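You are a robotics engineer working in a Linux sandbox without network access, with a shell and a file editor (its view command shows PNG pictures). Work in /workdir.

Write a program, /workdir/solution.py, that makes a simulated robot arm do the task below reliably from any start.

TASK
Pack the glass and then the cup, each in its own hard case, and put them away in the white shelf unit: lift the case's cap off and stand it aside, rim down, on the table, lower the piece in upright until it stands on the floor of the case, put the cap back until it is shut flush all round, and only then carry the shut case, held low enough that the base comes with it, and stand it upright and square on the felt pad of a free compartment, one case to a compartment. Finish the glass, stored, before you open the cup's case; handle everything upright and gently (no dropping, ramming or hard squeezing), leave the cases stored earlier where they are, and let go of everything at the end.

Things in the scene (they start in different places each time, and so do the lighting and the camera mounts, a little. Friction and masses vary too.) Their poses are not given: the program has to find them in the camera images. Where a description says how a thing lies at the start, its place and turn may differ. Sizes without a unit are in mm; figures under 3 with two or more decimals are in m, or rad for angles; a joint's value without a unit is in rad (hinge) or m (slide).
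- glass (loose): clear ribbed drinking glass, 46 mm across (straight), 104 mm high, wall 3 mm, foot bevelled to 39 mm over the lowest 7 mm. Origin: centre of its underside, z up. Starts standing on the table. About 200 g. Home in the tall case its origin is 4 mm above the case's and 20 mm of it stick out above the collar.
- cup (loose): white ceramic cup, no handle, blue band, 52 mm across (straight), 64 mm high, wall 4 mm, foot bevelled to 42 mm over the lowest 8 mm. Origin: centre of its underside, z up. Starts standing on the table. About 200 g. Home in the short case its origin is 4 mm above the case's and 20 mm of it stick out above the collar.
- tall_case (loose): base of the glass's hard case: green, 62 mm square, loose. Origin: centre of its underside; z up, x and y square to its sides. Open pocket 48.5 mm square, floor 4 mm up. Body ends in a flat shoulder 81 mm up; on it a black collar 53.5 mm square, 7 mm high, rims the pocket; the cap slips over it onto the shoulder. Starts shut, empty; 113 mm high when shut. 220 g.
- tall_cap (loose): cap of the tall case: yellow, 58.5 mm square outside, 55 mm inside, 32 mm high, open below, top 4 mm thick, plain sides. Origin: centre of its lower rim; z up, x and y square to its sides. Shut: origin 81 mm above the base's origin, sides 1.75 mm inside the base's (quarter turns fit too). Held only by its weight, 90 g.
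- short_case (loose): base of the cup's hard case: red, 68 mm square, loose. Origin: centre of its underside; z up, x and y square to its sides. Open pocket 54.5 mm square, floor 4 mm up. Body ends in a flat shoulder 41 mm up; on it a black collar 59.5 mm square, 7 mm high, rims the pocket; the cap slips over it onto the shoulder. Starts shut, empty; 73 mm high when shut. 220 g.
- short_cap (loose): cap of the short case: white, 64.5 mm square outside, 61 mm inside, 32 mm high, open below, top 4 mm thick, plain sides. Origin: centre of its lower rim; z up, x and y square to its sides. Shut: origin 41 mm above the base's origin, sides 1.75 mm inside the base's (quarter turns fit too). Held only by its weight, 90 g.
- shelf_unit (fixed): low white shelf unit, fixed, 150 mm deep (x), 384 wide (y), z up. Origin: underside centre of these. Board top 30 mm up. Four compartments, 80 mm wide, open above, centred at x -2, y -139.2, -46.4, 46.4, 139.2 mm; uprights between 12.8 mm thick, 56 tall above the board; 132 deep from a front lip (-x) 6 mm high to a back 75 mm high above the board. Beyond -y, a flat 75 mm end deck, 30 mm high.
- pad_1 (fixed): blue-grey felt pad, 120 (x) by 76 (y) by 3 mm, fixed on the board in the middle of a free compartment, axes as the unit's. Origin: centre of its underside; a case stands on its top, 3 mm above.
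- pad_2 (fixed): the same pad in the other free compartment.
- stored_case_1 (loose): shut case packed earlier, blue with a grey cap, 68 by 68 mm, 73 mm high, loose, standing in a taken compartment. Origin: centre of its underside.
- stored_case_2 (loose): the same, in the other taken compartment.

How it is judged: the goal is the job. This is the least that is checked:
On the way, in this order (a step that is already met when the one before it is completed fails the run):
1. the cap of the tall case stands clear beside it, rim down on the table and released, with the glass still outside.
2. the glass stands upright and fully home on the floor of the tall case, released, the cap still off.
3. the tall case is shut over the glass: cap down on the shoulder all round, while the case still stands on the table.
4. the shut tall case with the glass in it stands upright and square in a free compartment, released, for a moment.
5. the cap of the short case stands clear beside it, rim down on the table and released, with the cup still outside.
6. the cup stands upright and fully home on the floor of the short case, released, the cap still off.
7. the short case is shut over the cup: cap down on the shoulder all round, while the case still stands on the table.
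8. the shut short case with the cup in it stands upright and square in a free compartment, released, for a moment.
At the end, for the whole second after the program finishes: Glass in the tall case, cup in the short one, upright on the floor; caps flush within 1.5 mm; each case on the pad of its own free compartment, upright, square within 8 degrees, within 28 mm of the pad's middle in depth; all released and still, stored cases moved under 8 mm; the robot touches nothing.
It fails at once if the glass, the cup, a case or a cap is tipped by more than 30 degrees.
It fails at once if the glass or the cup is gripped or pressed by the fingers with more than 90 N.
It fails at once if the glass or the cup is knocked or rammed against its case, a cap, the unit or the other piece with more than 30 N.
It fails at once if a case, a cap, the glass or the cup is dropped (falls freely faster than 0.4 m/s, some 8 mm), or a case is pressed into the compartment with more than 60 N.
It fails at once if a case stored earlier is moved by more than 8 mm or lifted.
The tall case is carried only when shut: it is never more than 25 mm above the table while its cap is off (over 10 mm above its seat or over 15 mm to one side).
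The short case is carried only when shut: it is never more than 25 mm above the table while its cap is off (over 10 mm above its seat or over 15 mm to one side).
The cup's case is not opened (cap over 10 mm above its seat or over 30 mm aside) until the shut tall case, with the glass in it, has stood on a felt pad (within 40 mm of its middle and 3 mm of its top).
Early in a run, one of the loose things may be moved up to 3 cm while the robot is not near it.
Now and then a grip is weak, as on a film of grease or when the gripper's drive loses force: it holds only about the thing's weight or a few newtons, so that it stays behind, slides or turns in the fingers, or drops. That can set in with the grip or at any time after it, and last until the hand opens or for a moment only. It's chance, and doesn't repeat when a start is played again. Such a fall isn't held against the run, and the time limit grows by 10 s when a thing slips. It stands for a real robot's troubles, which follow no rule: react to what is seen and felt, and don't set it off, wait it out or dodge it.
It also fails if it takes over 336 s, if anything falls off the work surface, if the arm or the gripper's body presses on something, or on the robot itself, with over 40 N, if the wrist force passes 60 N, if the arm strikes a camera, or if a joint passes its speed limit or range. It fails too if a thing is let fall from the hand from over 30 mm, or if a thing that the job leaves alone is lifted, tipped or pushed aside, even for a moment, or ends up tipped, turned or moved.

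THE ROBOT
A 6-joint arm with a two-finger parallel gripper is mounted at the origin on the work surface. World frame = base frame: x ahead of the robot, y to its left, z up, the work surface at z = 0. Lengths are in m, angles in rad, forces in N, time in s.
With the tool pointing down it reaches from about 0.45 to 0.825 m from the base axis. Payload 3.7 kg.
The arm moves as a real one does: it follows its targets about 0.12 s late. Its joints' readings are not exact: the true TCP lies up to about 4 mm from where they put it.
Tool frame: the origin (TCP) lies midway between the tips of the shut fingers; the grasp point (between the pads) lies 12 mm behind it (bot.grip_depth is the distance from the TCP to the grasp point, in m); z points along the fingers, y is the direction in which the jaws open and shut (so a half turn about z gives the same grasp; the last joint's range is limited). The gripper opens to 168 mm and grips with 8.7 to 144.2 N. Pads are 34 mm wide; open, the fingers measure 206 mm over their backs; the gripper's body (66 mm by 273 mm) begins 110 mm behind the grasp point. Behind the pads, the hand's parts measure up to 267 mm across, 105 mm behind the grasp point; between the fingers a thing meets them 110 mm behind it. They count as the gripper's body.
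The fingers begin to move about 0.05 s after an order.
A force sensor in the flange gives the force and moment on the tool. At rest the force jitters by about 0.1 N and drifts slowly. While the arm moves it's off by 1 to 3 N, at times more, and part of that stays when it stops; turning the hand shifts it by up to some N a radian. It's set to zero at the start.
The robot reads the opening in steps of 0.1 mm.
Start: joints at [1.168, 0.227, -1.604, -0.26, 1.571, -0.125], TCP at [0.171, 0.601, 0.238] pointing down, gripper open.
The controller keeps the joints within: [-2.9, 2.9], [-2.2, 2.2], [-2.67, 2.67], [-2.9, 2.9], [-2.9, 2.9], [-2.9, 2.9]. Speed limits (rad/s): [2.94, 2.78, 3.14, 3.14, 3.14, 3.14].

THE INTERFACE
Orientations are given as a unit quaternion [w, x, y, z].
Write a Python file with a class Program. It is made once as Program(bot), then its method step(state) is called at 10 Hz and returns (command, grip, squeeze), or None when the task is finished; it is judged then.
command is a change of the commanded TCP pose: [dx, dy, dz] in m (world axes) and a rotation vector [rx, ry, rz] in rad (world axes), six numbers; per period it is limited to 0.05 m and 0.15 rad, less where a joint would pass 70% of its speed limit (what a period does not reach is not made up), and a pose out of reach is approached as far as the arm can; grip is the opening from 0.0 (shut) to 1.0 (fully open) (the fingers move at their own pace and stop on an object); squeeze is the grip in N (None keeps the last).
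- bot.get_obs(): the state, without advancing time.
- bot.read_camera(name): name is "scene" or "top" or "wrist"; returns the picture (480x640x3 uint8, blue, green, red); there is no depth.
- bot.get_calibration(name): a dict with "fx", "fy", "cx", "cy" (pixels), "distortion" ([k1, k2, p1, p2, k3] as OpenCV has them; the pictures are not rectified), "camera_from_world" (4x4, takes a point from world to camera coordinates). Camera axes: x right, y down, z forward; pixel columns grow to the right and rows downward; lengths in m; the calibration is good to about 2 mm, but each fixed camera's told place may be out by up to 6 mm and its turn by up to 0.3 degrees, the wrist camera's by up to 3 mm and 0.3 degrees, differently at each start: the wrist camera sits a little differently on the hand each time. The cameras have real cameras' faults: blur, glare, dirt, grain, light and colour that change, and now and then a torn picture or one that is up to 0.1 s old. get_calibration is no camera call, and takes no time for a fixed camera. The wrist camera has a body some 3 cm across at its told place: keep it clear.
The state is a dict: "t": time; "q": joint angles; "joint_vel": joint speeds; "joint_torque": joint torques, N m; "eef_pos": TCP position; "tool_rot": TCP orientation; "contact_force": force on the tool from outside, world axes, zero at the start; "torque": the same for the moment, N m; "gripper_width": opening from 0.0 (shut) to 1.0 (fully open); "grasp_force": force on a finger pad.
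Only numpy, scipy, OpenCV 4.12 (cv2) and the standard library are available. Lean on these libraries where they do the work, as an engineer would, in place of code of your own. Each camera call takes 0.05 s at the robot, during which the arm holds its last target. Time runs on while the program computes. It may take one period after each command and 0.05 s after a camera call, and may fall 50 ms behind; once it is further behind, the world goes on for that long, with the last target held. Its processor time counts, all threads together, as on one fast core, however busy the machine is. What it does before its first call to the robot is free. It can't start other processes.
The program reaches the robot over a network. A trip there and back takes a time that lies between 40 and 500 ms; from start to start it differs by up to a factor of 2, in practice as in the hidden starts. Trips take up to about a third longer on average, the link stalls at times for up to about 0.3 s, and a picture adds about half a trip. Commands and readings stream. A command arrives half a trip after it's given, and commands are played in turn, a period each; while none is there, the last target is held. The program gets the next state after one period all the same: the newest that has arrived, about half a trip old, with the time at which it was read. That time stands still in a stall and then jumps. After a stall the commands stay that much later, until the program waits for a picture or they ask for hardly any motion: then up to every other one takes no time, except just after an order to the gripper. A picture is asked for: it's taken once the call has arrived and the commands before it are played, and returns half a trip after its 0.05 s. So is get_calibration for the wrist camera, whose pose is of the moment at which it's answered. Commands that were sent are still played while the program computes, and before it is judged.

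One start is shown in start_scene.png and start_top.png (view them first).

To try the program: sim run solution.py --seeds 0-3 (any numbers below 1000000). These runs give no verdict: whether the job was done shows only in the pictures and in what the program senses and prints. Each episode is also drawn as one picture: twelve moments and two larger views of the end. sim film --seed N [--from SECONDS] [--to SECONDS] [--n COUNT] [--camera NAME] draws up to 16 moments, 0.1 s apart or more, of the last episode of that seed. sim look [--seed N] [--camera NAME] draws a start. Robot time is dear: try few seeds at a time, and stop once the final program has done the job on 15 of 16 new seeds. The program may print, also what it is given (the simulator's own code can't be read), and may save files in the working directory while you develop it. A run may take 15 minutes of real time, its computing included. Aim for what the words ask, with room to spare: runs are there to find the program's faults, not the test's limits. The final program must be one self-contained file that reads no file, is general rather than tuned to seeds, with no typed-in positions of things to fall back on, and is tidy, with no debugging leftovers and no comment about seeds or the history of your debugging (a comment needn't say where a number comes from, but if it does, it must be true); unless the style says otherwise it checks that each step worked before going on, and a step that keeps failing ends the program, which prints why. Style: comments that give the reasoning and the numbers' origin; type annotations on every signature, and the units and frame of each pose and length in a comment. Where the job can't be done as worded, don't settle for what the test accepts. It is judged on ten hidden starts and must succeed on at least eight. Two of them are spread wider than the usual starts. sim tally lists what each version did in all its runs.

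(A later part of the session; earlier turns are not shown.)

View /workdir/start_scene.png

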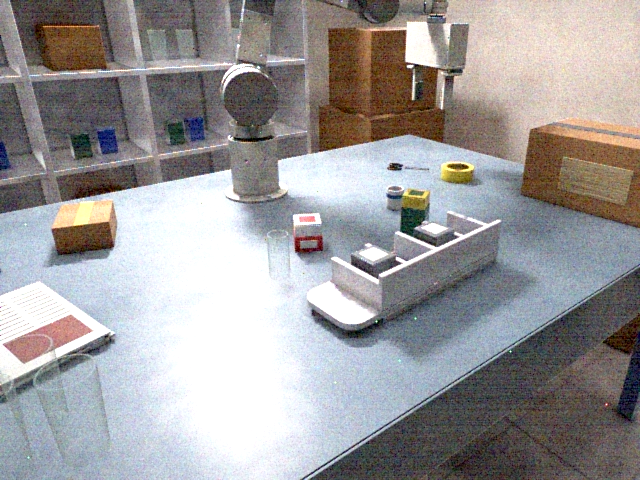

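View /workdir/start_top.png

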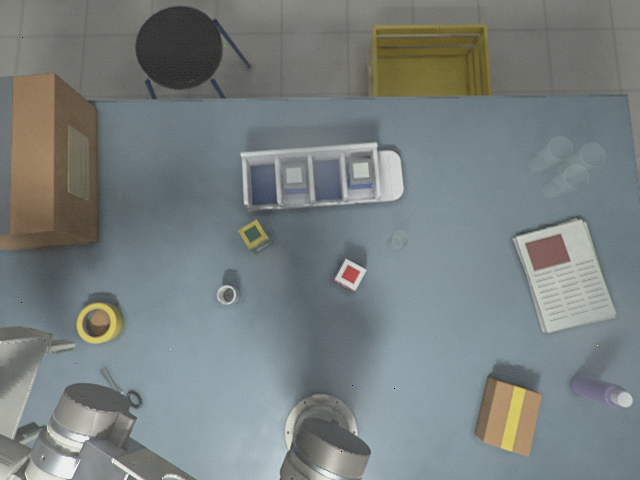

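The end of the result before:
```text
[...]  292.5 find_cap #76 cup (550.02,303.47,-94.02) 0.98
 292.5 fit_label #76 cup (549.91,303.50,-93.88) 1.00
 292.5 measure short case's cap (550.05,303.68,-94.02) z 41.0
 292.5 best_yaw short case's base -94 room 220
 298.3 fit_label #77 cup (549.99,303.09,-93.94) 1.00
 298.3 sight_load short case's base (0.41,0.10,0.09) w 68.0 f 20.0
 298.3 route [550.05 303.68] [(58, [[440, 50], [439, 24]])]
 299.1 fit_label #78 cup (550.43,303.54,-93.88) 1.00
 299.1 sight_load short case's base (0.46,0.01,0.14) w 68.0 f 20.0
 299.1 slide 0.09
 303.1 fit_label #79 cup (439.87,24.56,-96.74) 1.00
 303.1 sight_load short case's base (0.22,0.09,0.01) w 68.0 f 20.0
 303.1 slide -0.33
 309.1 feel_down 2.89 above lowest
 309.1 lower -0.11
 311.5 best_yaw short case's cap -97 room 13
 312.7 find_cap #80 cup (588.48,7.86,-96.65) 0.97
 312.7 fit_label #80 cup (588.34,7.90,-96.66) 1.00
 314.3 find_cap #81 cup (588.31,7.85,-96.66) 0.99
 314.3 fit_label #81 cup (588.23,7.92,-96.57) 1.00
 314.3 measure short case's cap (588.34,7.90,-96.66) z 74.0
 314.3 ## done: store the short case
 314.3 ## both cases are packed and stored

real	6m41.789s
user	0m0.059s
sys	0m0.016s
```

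View /workdir/pics/film_27_0.png

```bash
cd /workdir; cat > pl.py <<'E'
import sys,numpy as np
a=np.loadtxt(f'd/{sys.argv[1]}/state.txt'); t0,t1=map(float,sys.argv[2:4]); ze=np.median(a[:,7]-a[:,3])
for r in a[(a[:,0]>t0)&(a[:,0]<t1)]: print(f'{r[0]:.2f} z {r[3]:.1f} yaw {r[4]/17.453:.0f} err {r[5]-r[1]:.2f} {r[6]-r[2]:.2f} {r[7]-r[3]-ze:.2f} F {r[8]:.1f} {r[9]:.1f} {r[10]:.1f} g {r[11]:.1f} w {r[12]:.1f}')
E
python3 pl.py r1 134.5 141; echo; python3 pl.py r1 155.5 157.5; echo; python3 pl.py r1 188.2 192.7; echo;  python3 pl.py r1 104.3 109.2
```

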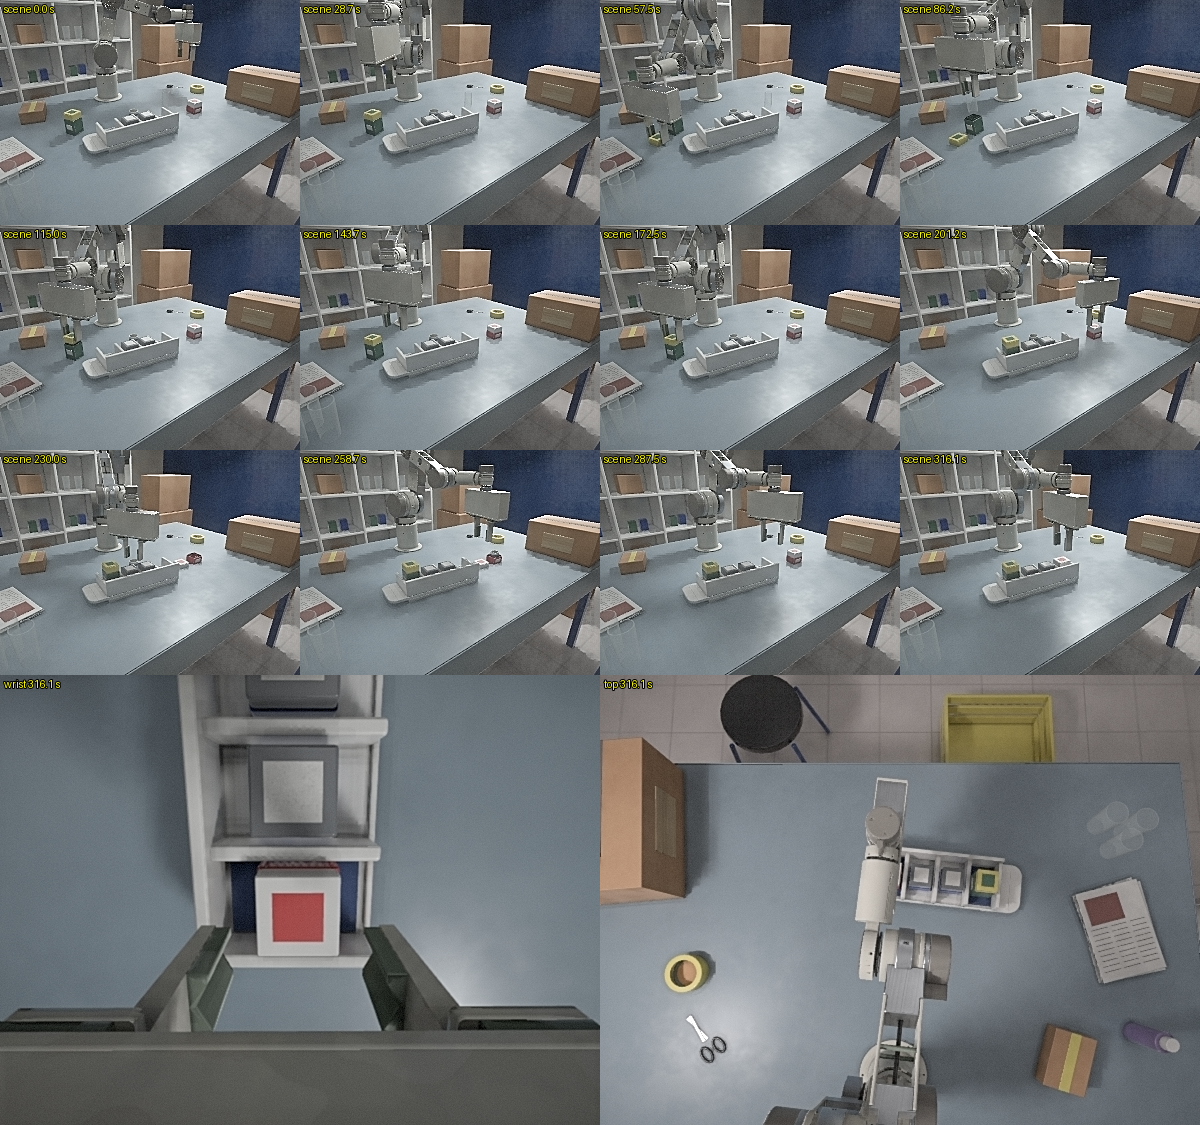

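```text
134.56 z 83.4 yaw -64 err -0.08 0.15 10.08 F 3.0 -16.4 0.2 g 0.0 w 74.0
134.66 z 77.0 yaw -64 err -0.03 0.07 10.23 F 3.0 -17.0 -0.4 g 0.0 w 74.0
134.76 z 70.9 yaw -64 err 0.01 0.02 10.02 F 2.6 -17.2 0.8 g 0.0 w 74.0
134.86 z 66.0 yaw -64 err -0.03 0.07 8.64 F 3.2 -17.1 0.0 g 0.0 w 74.0
134.96 z 62.8 yaw -64 err -0.13 0.21 6.00 F 3.3 -16.7 -0.5 g 0.0 w 74.0
135.06 z 61.3 yaw -64 err -0.22 0.34 2.98 F 3.2 -16.7 -0.8 g 0.0 w 74.0
135.16 z 61.0 yaw -64 err -0.21 0.33 0.79 F 2.8 -16.7 -0.5 g 0.0 w 74.0
135.26 z 61.0 yaw -64 err -0.05 0.12 0.10 F 3.0 -16.7 -0.2 g 0.0 w 74.0
135.36 z 61.0 yaw -64 err 0.12 -0.15 0.25 F 3.1 -16.4 0.2 g 0.0 w 74.0
135.46 z 61.0 yaw -64 err 0.15 -0.19 0.30 F 2.9 -16.3 -0.0 g 0.0 w 74.0
135.56 z 61.0 yaw -64 err 0.17 -0.21 0.32 F 2.9 -16.4 0.0 g 0.0 w 74.0
135.66 z 61.0 yaw -64 err 0.12 -0.12 0.25 F 2.7 -16.3 -0.2 g 0.0 w 74.0
135.76 z 61.0 yaw -64 err 0.08 -0.09 0.17 F 3.2 -16.3 0.1 g 0.0 w 74.0
135.86 z 61.0 yaw -64 err 0.04 -0.04 0.05 F 2.9 -15.8 -0.1 g 0.0 w 74.0
135.96 z 61.0 yaw -64 err 0.01 0.02 -0.06 F 3.1 -16.2 -0.1 g 0.0 w 74.0
136.06 z 61.0 yaw -64 err 0.01 0.02 -0.07 F 2.8 -15.9 -0.2 g 0.0 w 65.5
136.16 z 61.0 yaw -64 err -0.02 -0.01 -0.07 F 2.4 -16.4 -0.1 g 20.0 w 62.0
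136.26 z 61.0 yaw -64 err -0.01 -0.01 -0.06 F 2.4 -16.4 0.1 g 20.0 w 62.0
136.36 z 61.0 yaw -64 err -0.02 -0.02 -0.06 F 2.4 -16.5 0.1 g 20.0 w 62.0
136.85 z 61.4 yaw -64 err -0.03 -0.03 -0.43 F 2.2 -16.4 0.2 g 20.0 w 62.0
136.95 z 62.7 yaw -64 err -0.01 -0.01 -1.77 F 2.5 -16.3 0.1 g 20.0 w 62.0
137.05 z 65.0 yaw -64 err -0.29 0.44 -4.05 F 3.3 -17.4 -1.7 g 20.0 w 62.0
137.15 z 67.3 yaw -64 err -0.77 1.26 -5.47 F 2.7 -16.4 -1.7 g 14.4 w 62.0
137.25 z 68.6 yaw -64 err -0.50 0.85 -3.91 F 2.4 -17.2 -1.7 g 14.2 w 62.0
137.35 z 69.0 yaw -64 err 0.00 0.14 -1.30 F 1.5 -17.4 -1.2 g 14.2 w 62.0
137.97 z 68.3 yaw -64 err 0.16 -0.06 0.84 F 2.8 -17.8 -0.5 g 14.2 w 62.0
138.07 z 66.2 yaw -64 err 0.10 0.01 2.65 F 2.9 -16.9 1.2 g 14.2 w 62.0
138.17 z 64.2 yaw -64 err 0.45 -0.67 4.05 F 1.4 -17.0 1.4 g 14.2 w 62.0
138.27 z 63.5 yaw -64 err 0.48 -0.77 2.59 F 3.1 -16.9 0.7 g 14.2 w 62.0
138.37 z 63.5 yaw -64 err 0.12 0.00 0.16 F 4.4 -15.9 0.8 g 14.2 w 62.0
138.47 z 63.5 yaw -64 err 0.01 0.18 -0.45 F 3.9 -15.6 1.0 g 14.2 w 62.0
138.48 z 63.5 yaw -64 err 0.00 0.20 -0.48 F 4.3 -15.9 1.1 g 14.2 w 62.0
138.67 z 63.5 yaw -64 err 0.02 0.19 -0.45 F 4.2 -16.3 0.7 g 14.2 w 62.0
138.77 z 63.5 yaw -64 err -0.02 0.21 -0.46 F 4.1 -16.9 -0.6 g 14.2 w 62.0
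138.87 z 63.2 yaw -64 err -0.04 0.24 -0.12 F 4.0 -16.3 -1.0 g 14.2 w 62.0
138.97 z 62.9 yaw -64 err -0.03 0.25 0.21 F 3.4 -15.8 -0.5 g 14.2 w 62.0
139.07 z 62.6 yaw -64 err 0.03 0.13 0.59 F 2.6 -16.1 -0.7 g 14.2 w 62.0
139.17 z 62.3 yaw -64 err 0.13 -0.12 1.01 F 1.8 -16.0 0.8 g 14.2 w 62.0
139.27 z 62.0 yaw -64 err 0.25 -0.35 1.15 F 2.7 -16.8 1.4 g 14.2 w 62.0
139.37 z 61.7 yaw -64 err 0.26 -0.36 1.01 F 2.6 -16.8 1.4 g 14.2 w 62.0
139.47 z 61.4 yaw -64 err 0.15 -0.21 0.75 F 4.0 -16.5 1.2 g 14.2 w 62.0
139.57 z 61.1 yaw -64 err 0.11 -0.09 0.62 F 4.7 -16.2 1.2 g 14.2 w 62.0
139.67 z 60.8 yaw -64 err 0.10 -0.06 0.58 F 4.4 -16.0 1.0 g 14.2 w 62.0
139.77 z 60.5 yaw -64 err 0.07 -0.02 0.54 F 4.3 -16.1 0.9 g 14.2 w 62.0
139.87 z 60.2 yaw -64 err 0.03 0.01 0.48 F 4.2 -16.3 1.0 g 14.2 w 62.0
139.97 z 59.9 yaw -64 err 0.04 -0.01 0.50 F 3.9 -16.1 1.0 g 14.2 w 62.0
140.07 z 59.6 yaw -64 err 0.05 0.03 0.48 F 4.1 -15.5 1.1 g 14.2 w 62.0
140.17 z 59.3 yaw -64 err 0.04 0.01 0.49 F 4.6 -16.1 0.9 g 14.2 w 62.0
140.27 z 59.0 yaw -64 err 0.03 0.03 0.46 F 4.5 -15.9 1.0 g 14.2 w 62.0
140.37 z 58.7 yaw -64 err 0.03 0.02 0.45 F 4.3 -15.9 1.2 g 14.2 w 62.0
140.47 z 58.4 yaw -64 err 0.02 0.04 0.46 F 4.4 -15.8 0.8 g 14.2 w 62.0
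140.57 z 58.1 yaw -64 err 0.02 0.03 0.46 F 4.3 -15.8 0.9 g 14.2 w 62.0
140.67 z 57.8 yaw -64 err 0.03 0.03 0.47 F 4.3 -15.8 0.8 g 14.2 w 62.0
140.77 z 57.8 yaw -64 err 0.03 0.05 0.15 F 4.2 -15.7 0.7 g 14.2 w 62.0
140.87 z 57.8 yaw -64 err -0.17 0.19 -0.28 F 2.6 -16.3 -0.4 g 0.0 w 67.6
140.97 z 57.8 yaw -64 err -0.19 0.20 -0.35 F 2.5 -16.5 -0.3 g 0.0 w 70.6

155.53 z 61.0 yaw -64 err 0.09 -0.05 0.10 F 2.9 -16.3 -0.2 g 0.0 w 74.0
155.62 z 61.0 yaw -64 err 0.07 -0.02 0.02 F 3.3 -16.5 -0.2 g 0.0 w 74.0
155.72 z 61.0 yaw -64 err 0.07 0.00 -0.01 F 3.2 -16.3 -0.2 g 0.0 w 74.0
155.82 z 61.0 yaw -64 err 0.07 0.01 -0.02 F 3.2 -16.3 -0.1 g 0.0 w 65.5
155.93 z 61.0 yaw -64 err 0.01 -0.05 -0.01 F 3.1 -16.8 -0.4 g 20.0 w 62.0
156.03 z 61.0 yaw -64 err 0.01 -0.06 -0.00 F 3.5 -16.7 -0.3 g 20.0 w 62.0
156.12 z 61.0 yaw -64 err 0.01 -0.05 -0.01 F 3.4 -16.8 -0.1 g 20.0 w 62.0
156.67 z 61.4 yaw -64 err 0.02 -0.06 -0.36 F 3.3 -16.6 -0.1 g 20.0 w 62.0
156.77 z 62.7 yaw -64 err 0.02 -0.05 -1.70 F 3.4 -16.8 -0.3 g 20.0 w 62.0
156.87 z 65.0 yaw -64 err -0.28 0.36 -3.97 F 3.9 -17.4 -1.6 g 20.0 w 62.0
156.97 z 67.3 yaw -64 err -0.94 1.30 -5.42 F 2.9 -16.4 -3.1 g 20.0 w 62.0
157.07 z 68.6 yaw -64 err -0.62 0.86 -3.76 F 2.0 -16.1 -3.3 g 20.0 w 62.0
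157.17 z 69.0 yaw -64 err -0.09 0.10 -1.19 F 2.4 -17.0 -2.5 g 20.0 w 62.0

188.83 z 170.0 yaw -97 err 0.21 2.21 -0.09 F -2.4 -18.0 -0.6 g 0.0 w 80.0
188.93 z 170.0 yaw -97 err 0.53 9.64 -0.07 F -2.0 -17.6 -0.4 g 0.0 w 80.0
189.03 z 170.0 yaw -97 err 1.58 21.49 0.37 F -2.1 -16.1 -1.1 g 0.0 w 80.0
189.13 z 170.0 yaw -97 err 3.49 32.12 0.87 F -2.0 -15.5 0.0 g 0.0 w 80.0
189.23 z 170.0 yaw -97 err 4.89 35.47 0.56 F -1.6 -15.9 -0.1 g 0.0 w 80.0
189.33 z 170.0 yaw -97 err 4.65 29.11 -0.09 F -2.6 -17.4 -0.3 g 0.0 w 80.0
189.43 z 170.0 yaw -97 err 2.71 16.99 -0.65 F -2.1 -19.1 -0.9 g 0.0 w 80.0
189.53 z 170.0 yaw -97 err 0.55 5.93 -0.85 F -2.5 -20.0 -0.5 g 0.0 w 80.0
189.63 z 170.0 yaw -97 err -0.32 0.75 -0.59 F -2.3 -18.5 -0.1 g 0.0 w 80.0
189.73 z 170.0 yaw -97 err -0.11 0.17 -0.13 F -2.2 -17.5 -0.4 g 0.0 w 80.0
189.83 z 170.0 yaw -97 err 0.01 0.43 -0.09 F -2.3 -17.2 -0.4 g 0.0 w 80.0
189.93 z 170.0 yaw -97 err 0.13 0.61 -0.07 F -2.3 -17.4 -0.4 g 0.0 w 80.0
190.03 z 170.0 yaw -97 err 0.17 0.57 -0.03 F -2.2 -17.3 -0.3 g 0.0 w 80.0
190.13 z 170.0 yaw -97 err 0.24 0.61 0.03 F -2.3 -17.4 -0.2 g 0.0 w 80.0
190.23 z 170.0 yaw -97 err 0.27 0.64 0.03 F -2.0 -17.3 -0.2 g 0.0 w 80.0
190.33 z 170.0 yaw -97 err 0.29 0.64 0.05 F -2.0 -17.8 -0.2 g 0.0 w 80.0
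190.43 z 170.0 yaw -97 err 0.31 0.65 0.06 F -2.0 -17.6 -0.3 g 0.0 w 80.0
190.53 z 170.0 yaw -97 err 0.30 0.67 0.05 F -2.2 -17.7 -0.2 g 0.0 w 80.0
190.63 z 170.0 yaw -97 err 0.28 0.59 0.06 F -2.0 -17.4 -0.2 g 0.0 w 80.0
190.73 z 170.0 yaw -97 err 0.14 0.21 0.12 F -1.9 -17.6 -0.3 g 0.0 w 80.0
190.83 z 170.0 yaw -97 err -0.07 -0.33 0.16 F -1.9 -17.8 -0.5 g 0.0 w 80.0
190.93 z 170.0 yaw -97 err -0.15 -0.45 0.13 F -2.3 -17.8 -0.3 g 0.0 w 80.0
191.03 z 170.0 yaw -97 err -0.17 -0.45 0.06 F -2.3 -17.7 -0.3 g 0.0 w 80.0
191.13 z 170.0 yaw -97 err -0.20 -0.43 -0.06 F -2.2 -17.6 -0.3 g 0.0 w 80.0
191.23 z 170.0 yaw -97 err -0.22 -0.42 -0.13 F -2.0 -17.5 -0.3 g 0.0 w 80.0
191.33 z 170.0 yaw -97 err -0.21 -0.41 -0.13 F -2.1 -17.4 -0.3 g 0.0 w 80.0
191.43 z 170.0 yaw -97 err -0.20 -0.43 -0.12 F -2.2 -17.4 -0.2 g 0.0 w 80.0
191.53 z 170.0 yaw -97 err -0.21 -0.44 -0.10 F -2.2 -17.6 -0.3 g 0.0 w 80.0
191.63 z 170.0 yaw -97 err -0.21 -0.42 -0.13 F -2.1 -17.6 -0.1 g 0.0 w 80.0
191.73 z 170.0 yaw -97 err -0.21 -0.41 -0.15 F -2.2 -17.7 -0.3 g 0.0 w 80.0
191.83 z 170.0 yaw -97 err -0.21 -0.41 -0.16 F -2.1 -17.6 -0.1 g 0.0 w 80.0
191.93 z 170.0 yaw -97 err -0.21 -0.42 -0.15 F -2.1 -17.6 -0.1 g 0.0 w 80.0
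192.03 z 170.0 yaw -97 err -0.21 -0.41 -0.16 F -2.2 -17.6 -0.0 g 0.0 w 80.0
192.13 z 170.0 yaw -97 err -0.23 -0.43 -0.16 F -2.1 -17.6 -0.2 g 0.0 w 80.0
192.23 z 170.0 yaw -97 err -0.22 -0.42 -0.16 F -2.1 -17.5 -0.3 g 0.0 w 80.0
192.33 z 170.0 yaw -97 err -0.22 -0.42 -0.16 F -2.1 -17.4 -0.2 g 0.0 w 80.0
192.43 z 170.0 yaw -97 err -0.18 -0.35 -0.16 F -2.1 -17.6 -0.3 g 0.0 w 80.0
192.53 z 170.0 yaw -97 err -0.10 -0.22 -0.13 F -2.1 -17.8 -0.2 g 0.0 w 80.0
192.63 z 170.0 yaw -97 err -0.04 -0.07 -0.13 F -2.1 -17.7 -0.2 g 0.0 w 80.0

104.34 z 170.0 yaw -65 err 0.05 0.02 -0.12 F 3.4 -16.8 0.0 g 0.0 w 80.0
105.03 z 170.0 yaw -65 err -0.78 1.27 -0.09 F 3.4 -16.9 0.1 g 0.0 w 80.0
105.13 z 170.0 yaw -65 err -4.32 6.73 -0.31 F 3.1 -16.3 -0.1 g 0.0 w 73.1
105.23 z 170.0 yaw -65 err -10.30 16.79 0.27 F 2.3 -15.9 0.3 g 0.0 w 70.9
105.33 z 170.0 yaw -65 err -17.28 29.87 1.59 F 2.5 -15.7 0.6 g 0.0 w 70.6
105.43 z 170.0 yaw -65 err -23.91 43.90 2.21 F 2.4 -14.7 -0.5 g 0.0 w 70.5
105.53 z 170.0 yaw -65 err -26.91 53.71 2.22 F 2.2 -15.3 -0.3 g 0.0 w 70.5
105.63 z 170.0 yaw -65 err -24.91 54.66 1.09 F 2.6 -15.5 0.4 g 0.0 w 70.5
105.73 z 170.0 yaw -65 err -19.02 45.84 -0.62 F 3.4 -17.4 -0.5 g 0.0 w 70.5
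105.83 z 170.0 yaw -65 err -12.41 31.99 -2.79 F 4.5 -18.7 -0.1 g 0.0 w 70.5
105.93 z 170.0 yaw -65 err -6.60 17.59 -4.03 F 4.8 -18.9 -0.5 g 0.0 w 70.5
106.03 z 170.0 yaw -65 err -2.56 7.03 -4.09 F 3.0 -18.1 -0.6 g 0.0 w 70.5
106.13 z 168.3 yaw -65 err -0.66 2.17 -1.38 F 2.4 -17.5 -1.0 g 0.0 w 70.5
106.23 z 161.1 yaw -65 err -0.02 0.98 7.28 F 2.5 -15.9 -0.4 g 0.0 w 70.5
106.33 z 145.4 yaw -65 err 1.05 -0.56 22.72 F 3.0 -17.0 2.5 g 0.0 w 70.5
106.43 z 121.1 yaw -65 err 1.53 -1.35 38.22 F 2.2 -17.1 1.4 g 0.0 w 70.5
106.53 z 92.9 yaw -65 err 1.62 -1.58 47.86 F 2.9 -16.2 1.4 g 0.0 w 70.5
106.63 z 68.6 yaw -65 err 1.48 -1.39 46.36 F 2.8 -17.0 0.1 g 0.0 w 70.5
106.73 z 52.9 yaw -65 err 0.71 -0.31 33.78 F 3.2 -16.3 -0.4 g 0.0 w 70.5
106.83 z 45.7 yaw -65 err -0.30 1.12 17.24 F 3.0 -17.0 -0.8 g 0.0 w 70.5
106.93 z 44.0 yaw -65 err -0.85 1.90 4.53 F 2.6 -16.7 -2.0 g 0.0 w 70.5
107.03 z 44.0 yaw -65 err -0.50 1.30 -0.15 F 2.6 -16.9 -0.9 g 0.0 w 70.5
107.13 z 44.0 yaw -65 err 0.27 0.00 0.67 F 3.7 -16.6 -0.2 g 0.0 w 70.5
107.23 z 44.0 yaw -65 err 0.48 -0.43 1.28 F 3.4 -17.0 -0.2 g 0.0 w 70.5
107.33 z 44.0 yaw -65 err 0.46 -0.50 1.31 F 3.5 -16.9 -0.3 g 0.0 w 70.5
107.43 z 44.0 yaw -65 err 0.42 -0.53 1.31 F 3.3 -17.0 -0.3 g 0.0 w 70.5
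107.53 z 44.0 yaw -65 err 0.40 -0.51 1.19 F 3.2 -17.0 0.1 g 0.0 w 70.5
107.63 z 44.0 yaw -65 err 0.28 -0.35 0.74 F 3.0 -17.0 0.1 g 0.0 w 70.5
107.73 z 44.0 yaw -65 err 0.13 -0.13 0.28 F 2.9 -16.7 -0.0 g 0.0 w 70.5
107.83 z 43.7 yaw -65 err 0.05 -0.02 0.38 F 2.8 -17.0 -0.1 g 0.0 w 70.5
107.93 z 42.2 yaw -65 err 0.09 -0.05 1.74 F 3.0 -17.1 0.1 g 0.0 w 70.5
108.03 z 39.0 yaw -65 err 0.16 -0.15 4.34 F 2.7 -17.1 0.6 g 0.0 w 70.5
108.13 z 34.1 yaw -65 err 0.25 -0.30 7.37 F 2.8 -17.4 1.1 g 0.0 w 70.5
108.23 z 28.0 yaw -65 err 0.22 -0.26 9.54 F 2.2 -16.9 1.4 g 0.0 w 70.5
108.33 z 21.9 yaw -65 err 0.10 -0.07 9.91 F 2.6 -16.5 0.6 g 0.0 w 70.5
108.43 z 17.0 yaw -65 err -0.14 0.20 8.29 F 2.8 -16.7 -0.1 g 0.0 w 70.5
108.53 z 13.8 yaw -65 err -0.31 0.44 5.47 F 3.1 -16.7 -0.0 g 0.0 w 70.5
108.63 z 12.3 yaw -65 err -0.38 0.54 2.54 F 2.9 -16.9 -0.6 g 0.0 w 70.5
108.73 z 12.0 yaw -65 err -0.28 0.39 0.59 F 3.0 -16.9 -0.4 g 0.0 w 70.5
108.83 z 12.0 yaw -65 err -0.09 0.12 0.02 F 2.9 -16.8 -0.0 g 0.0 w 70.5
108.93 z 12.0 yaw -65 err 0.05 -0.10 0.17 F 2.8 -17.1 0.2 g 0.0 w 70.5
109.03 z 12.0 yaw -65 err 0.10 -0.14 0.23 F 3.0 -17.2 0.1 g 0.0 w 70.5
109.13 z 12.0 yaw -65 err 0.08 -0.16 0.23 F 2.8 -17.1 0.2 g 0.0 w 62.0
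```

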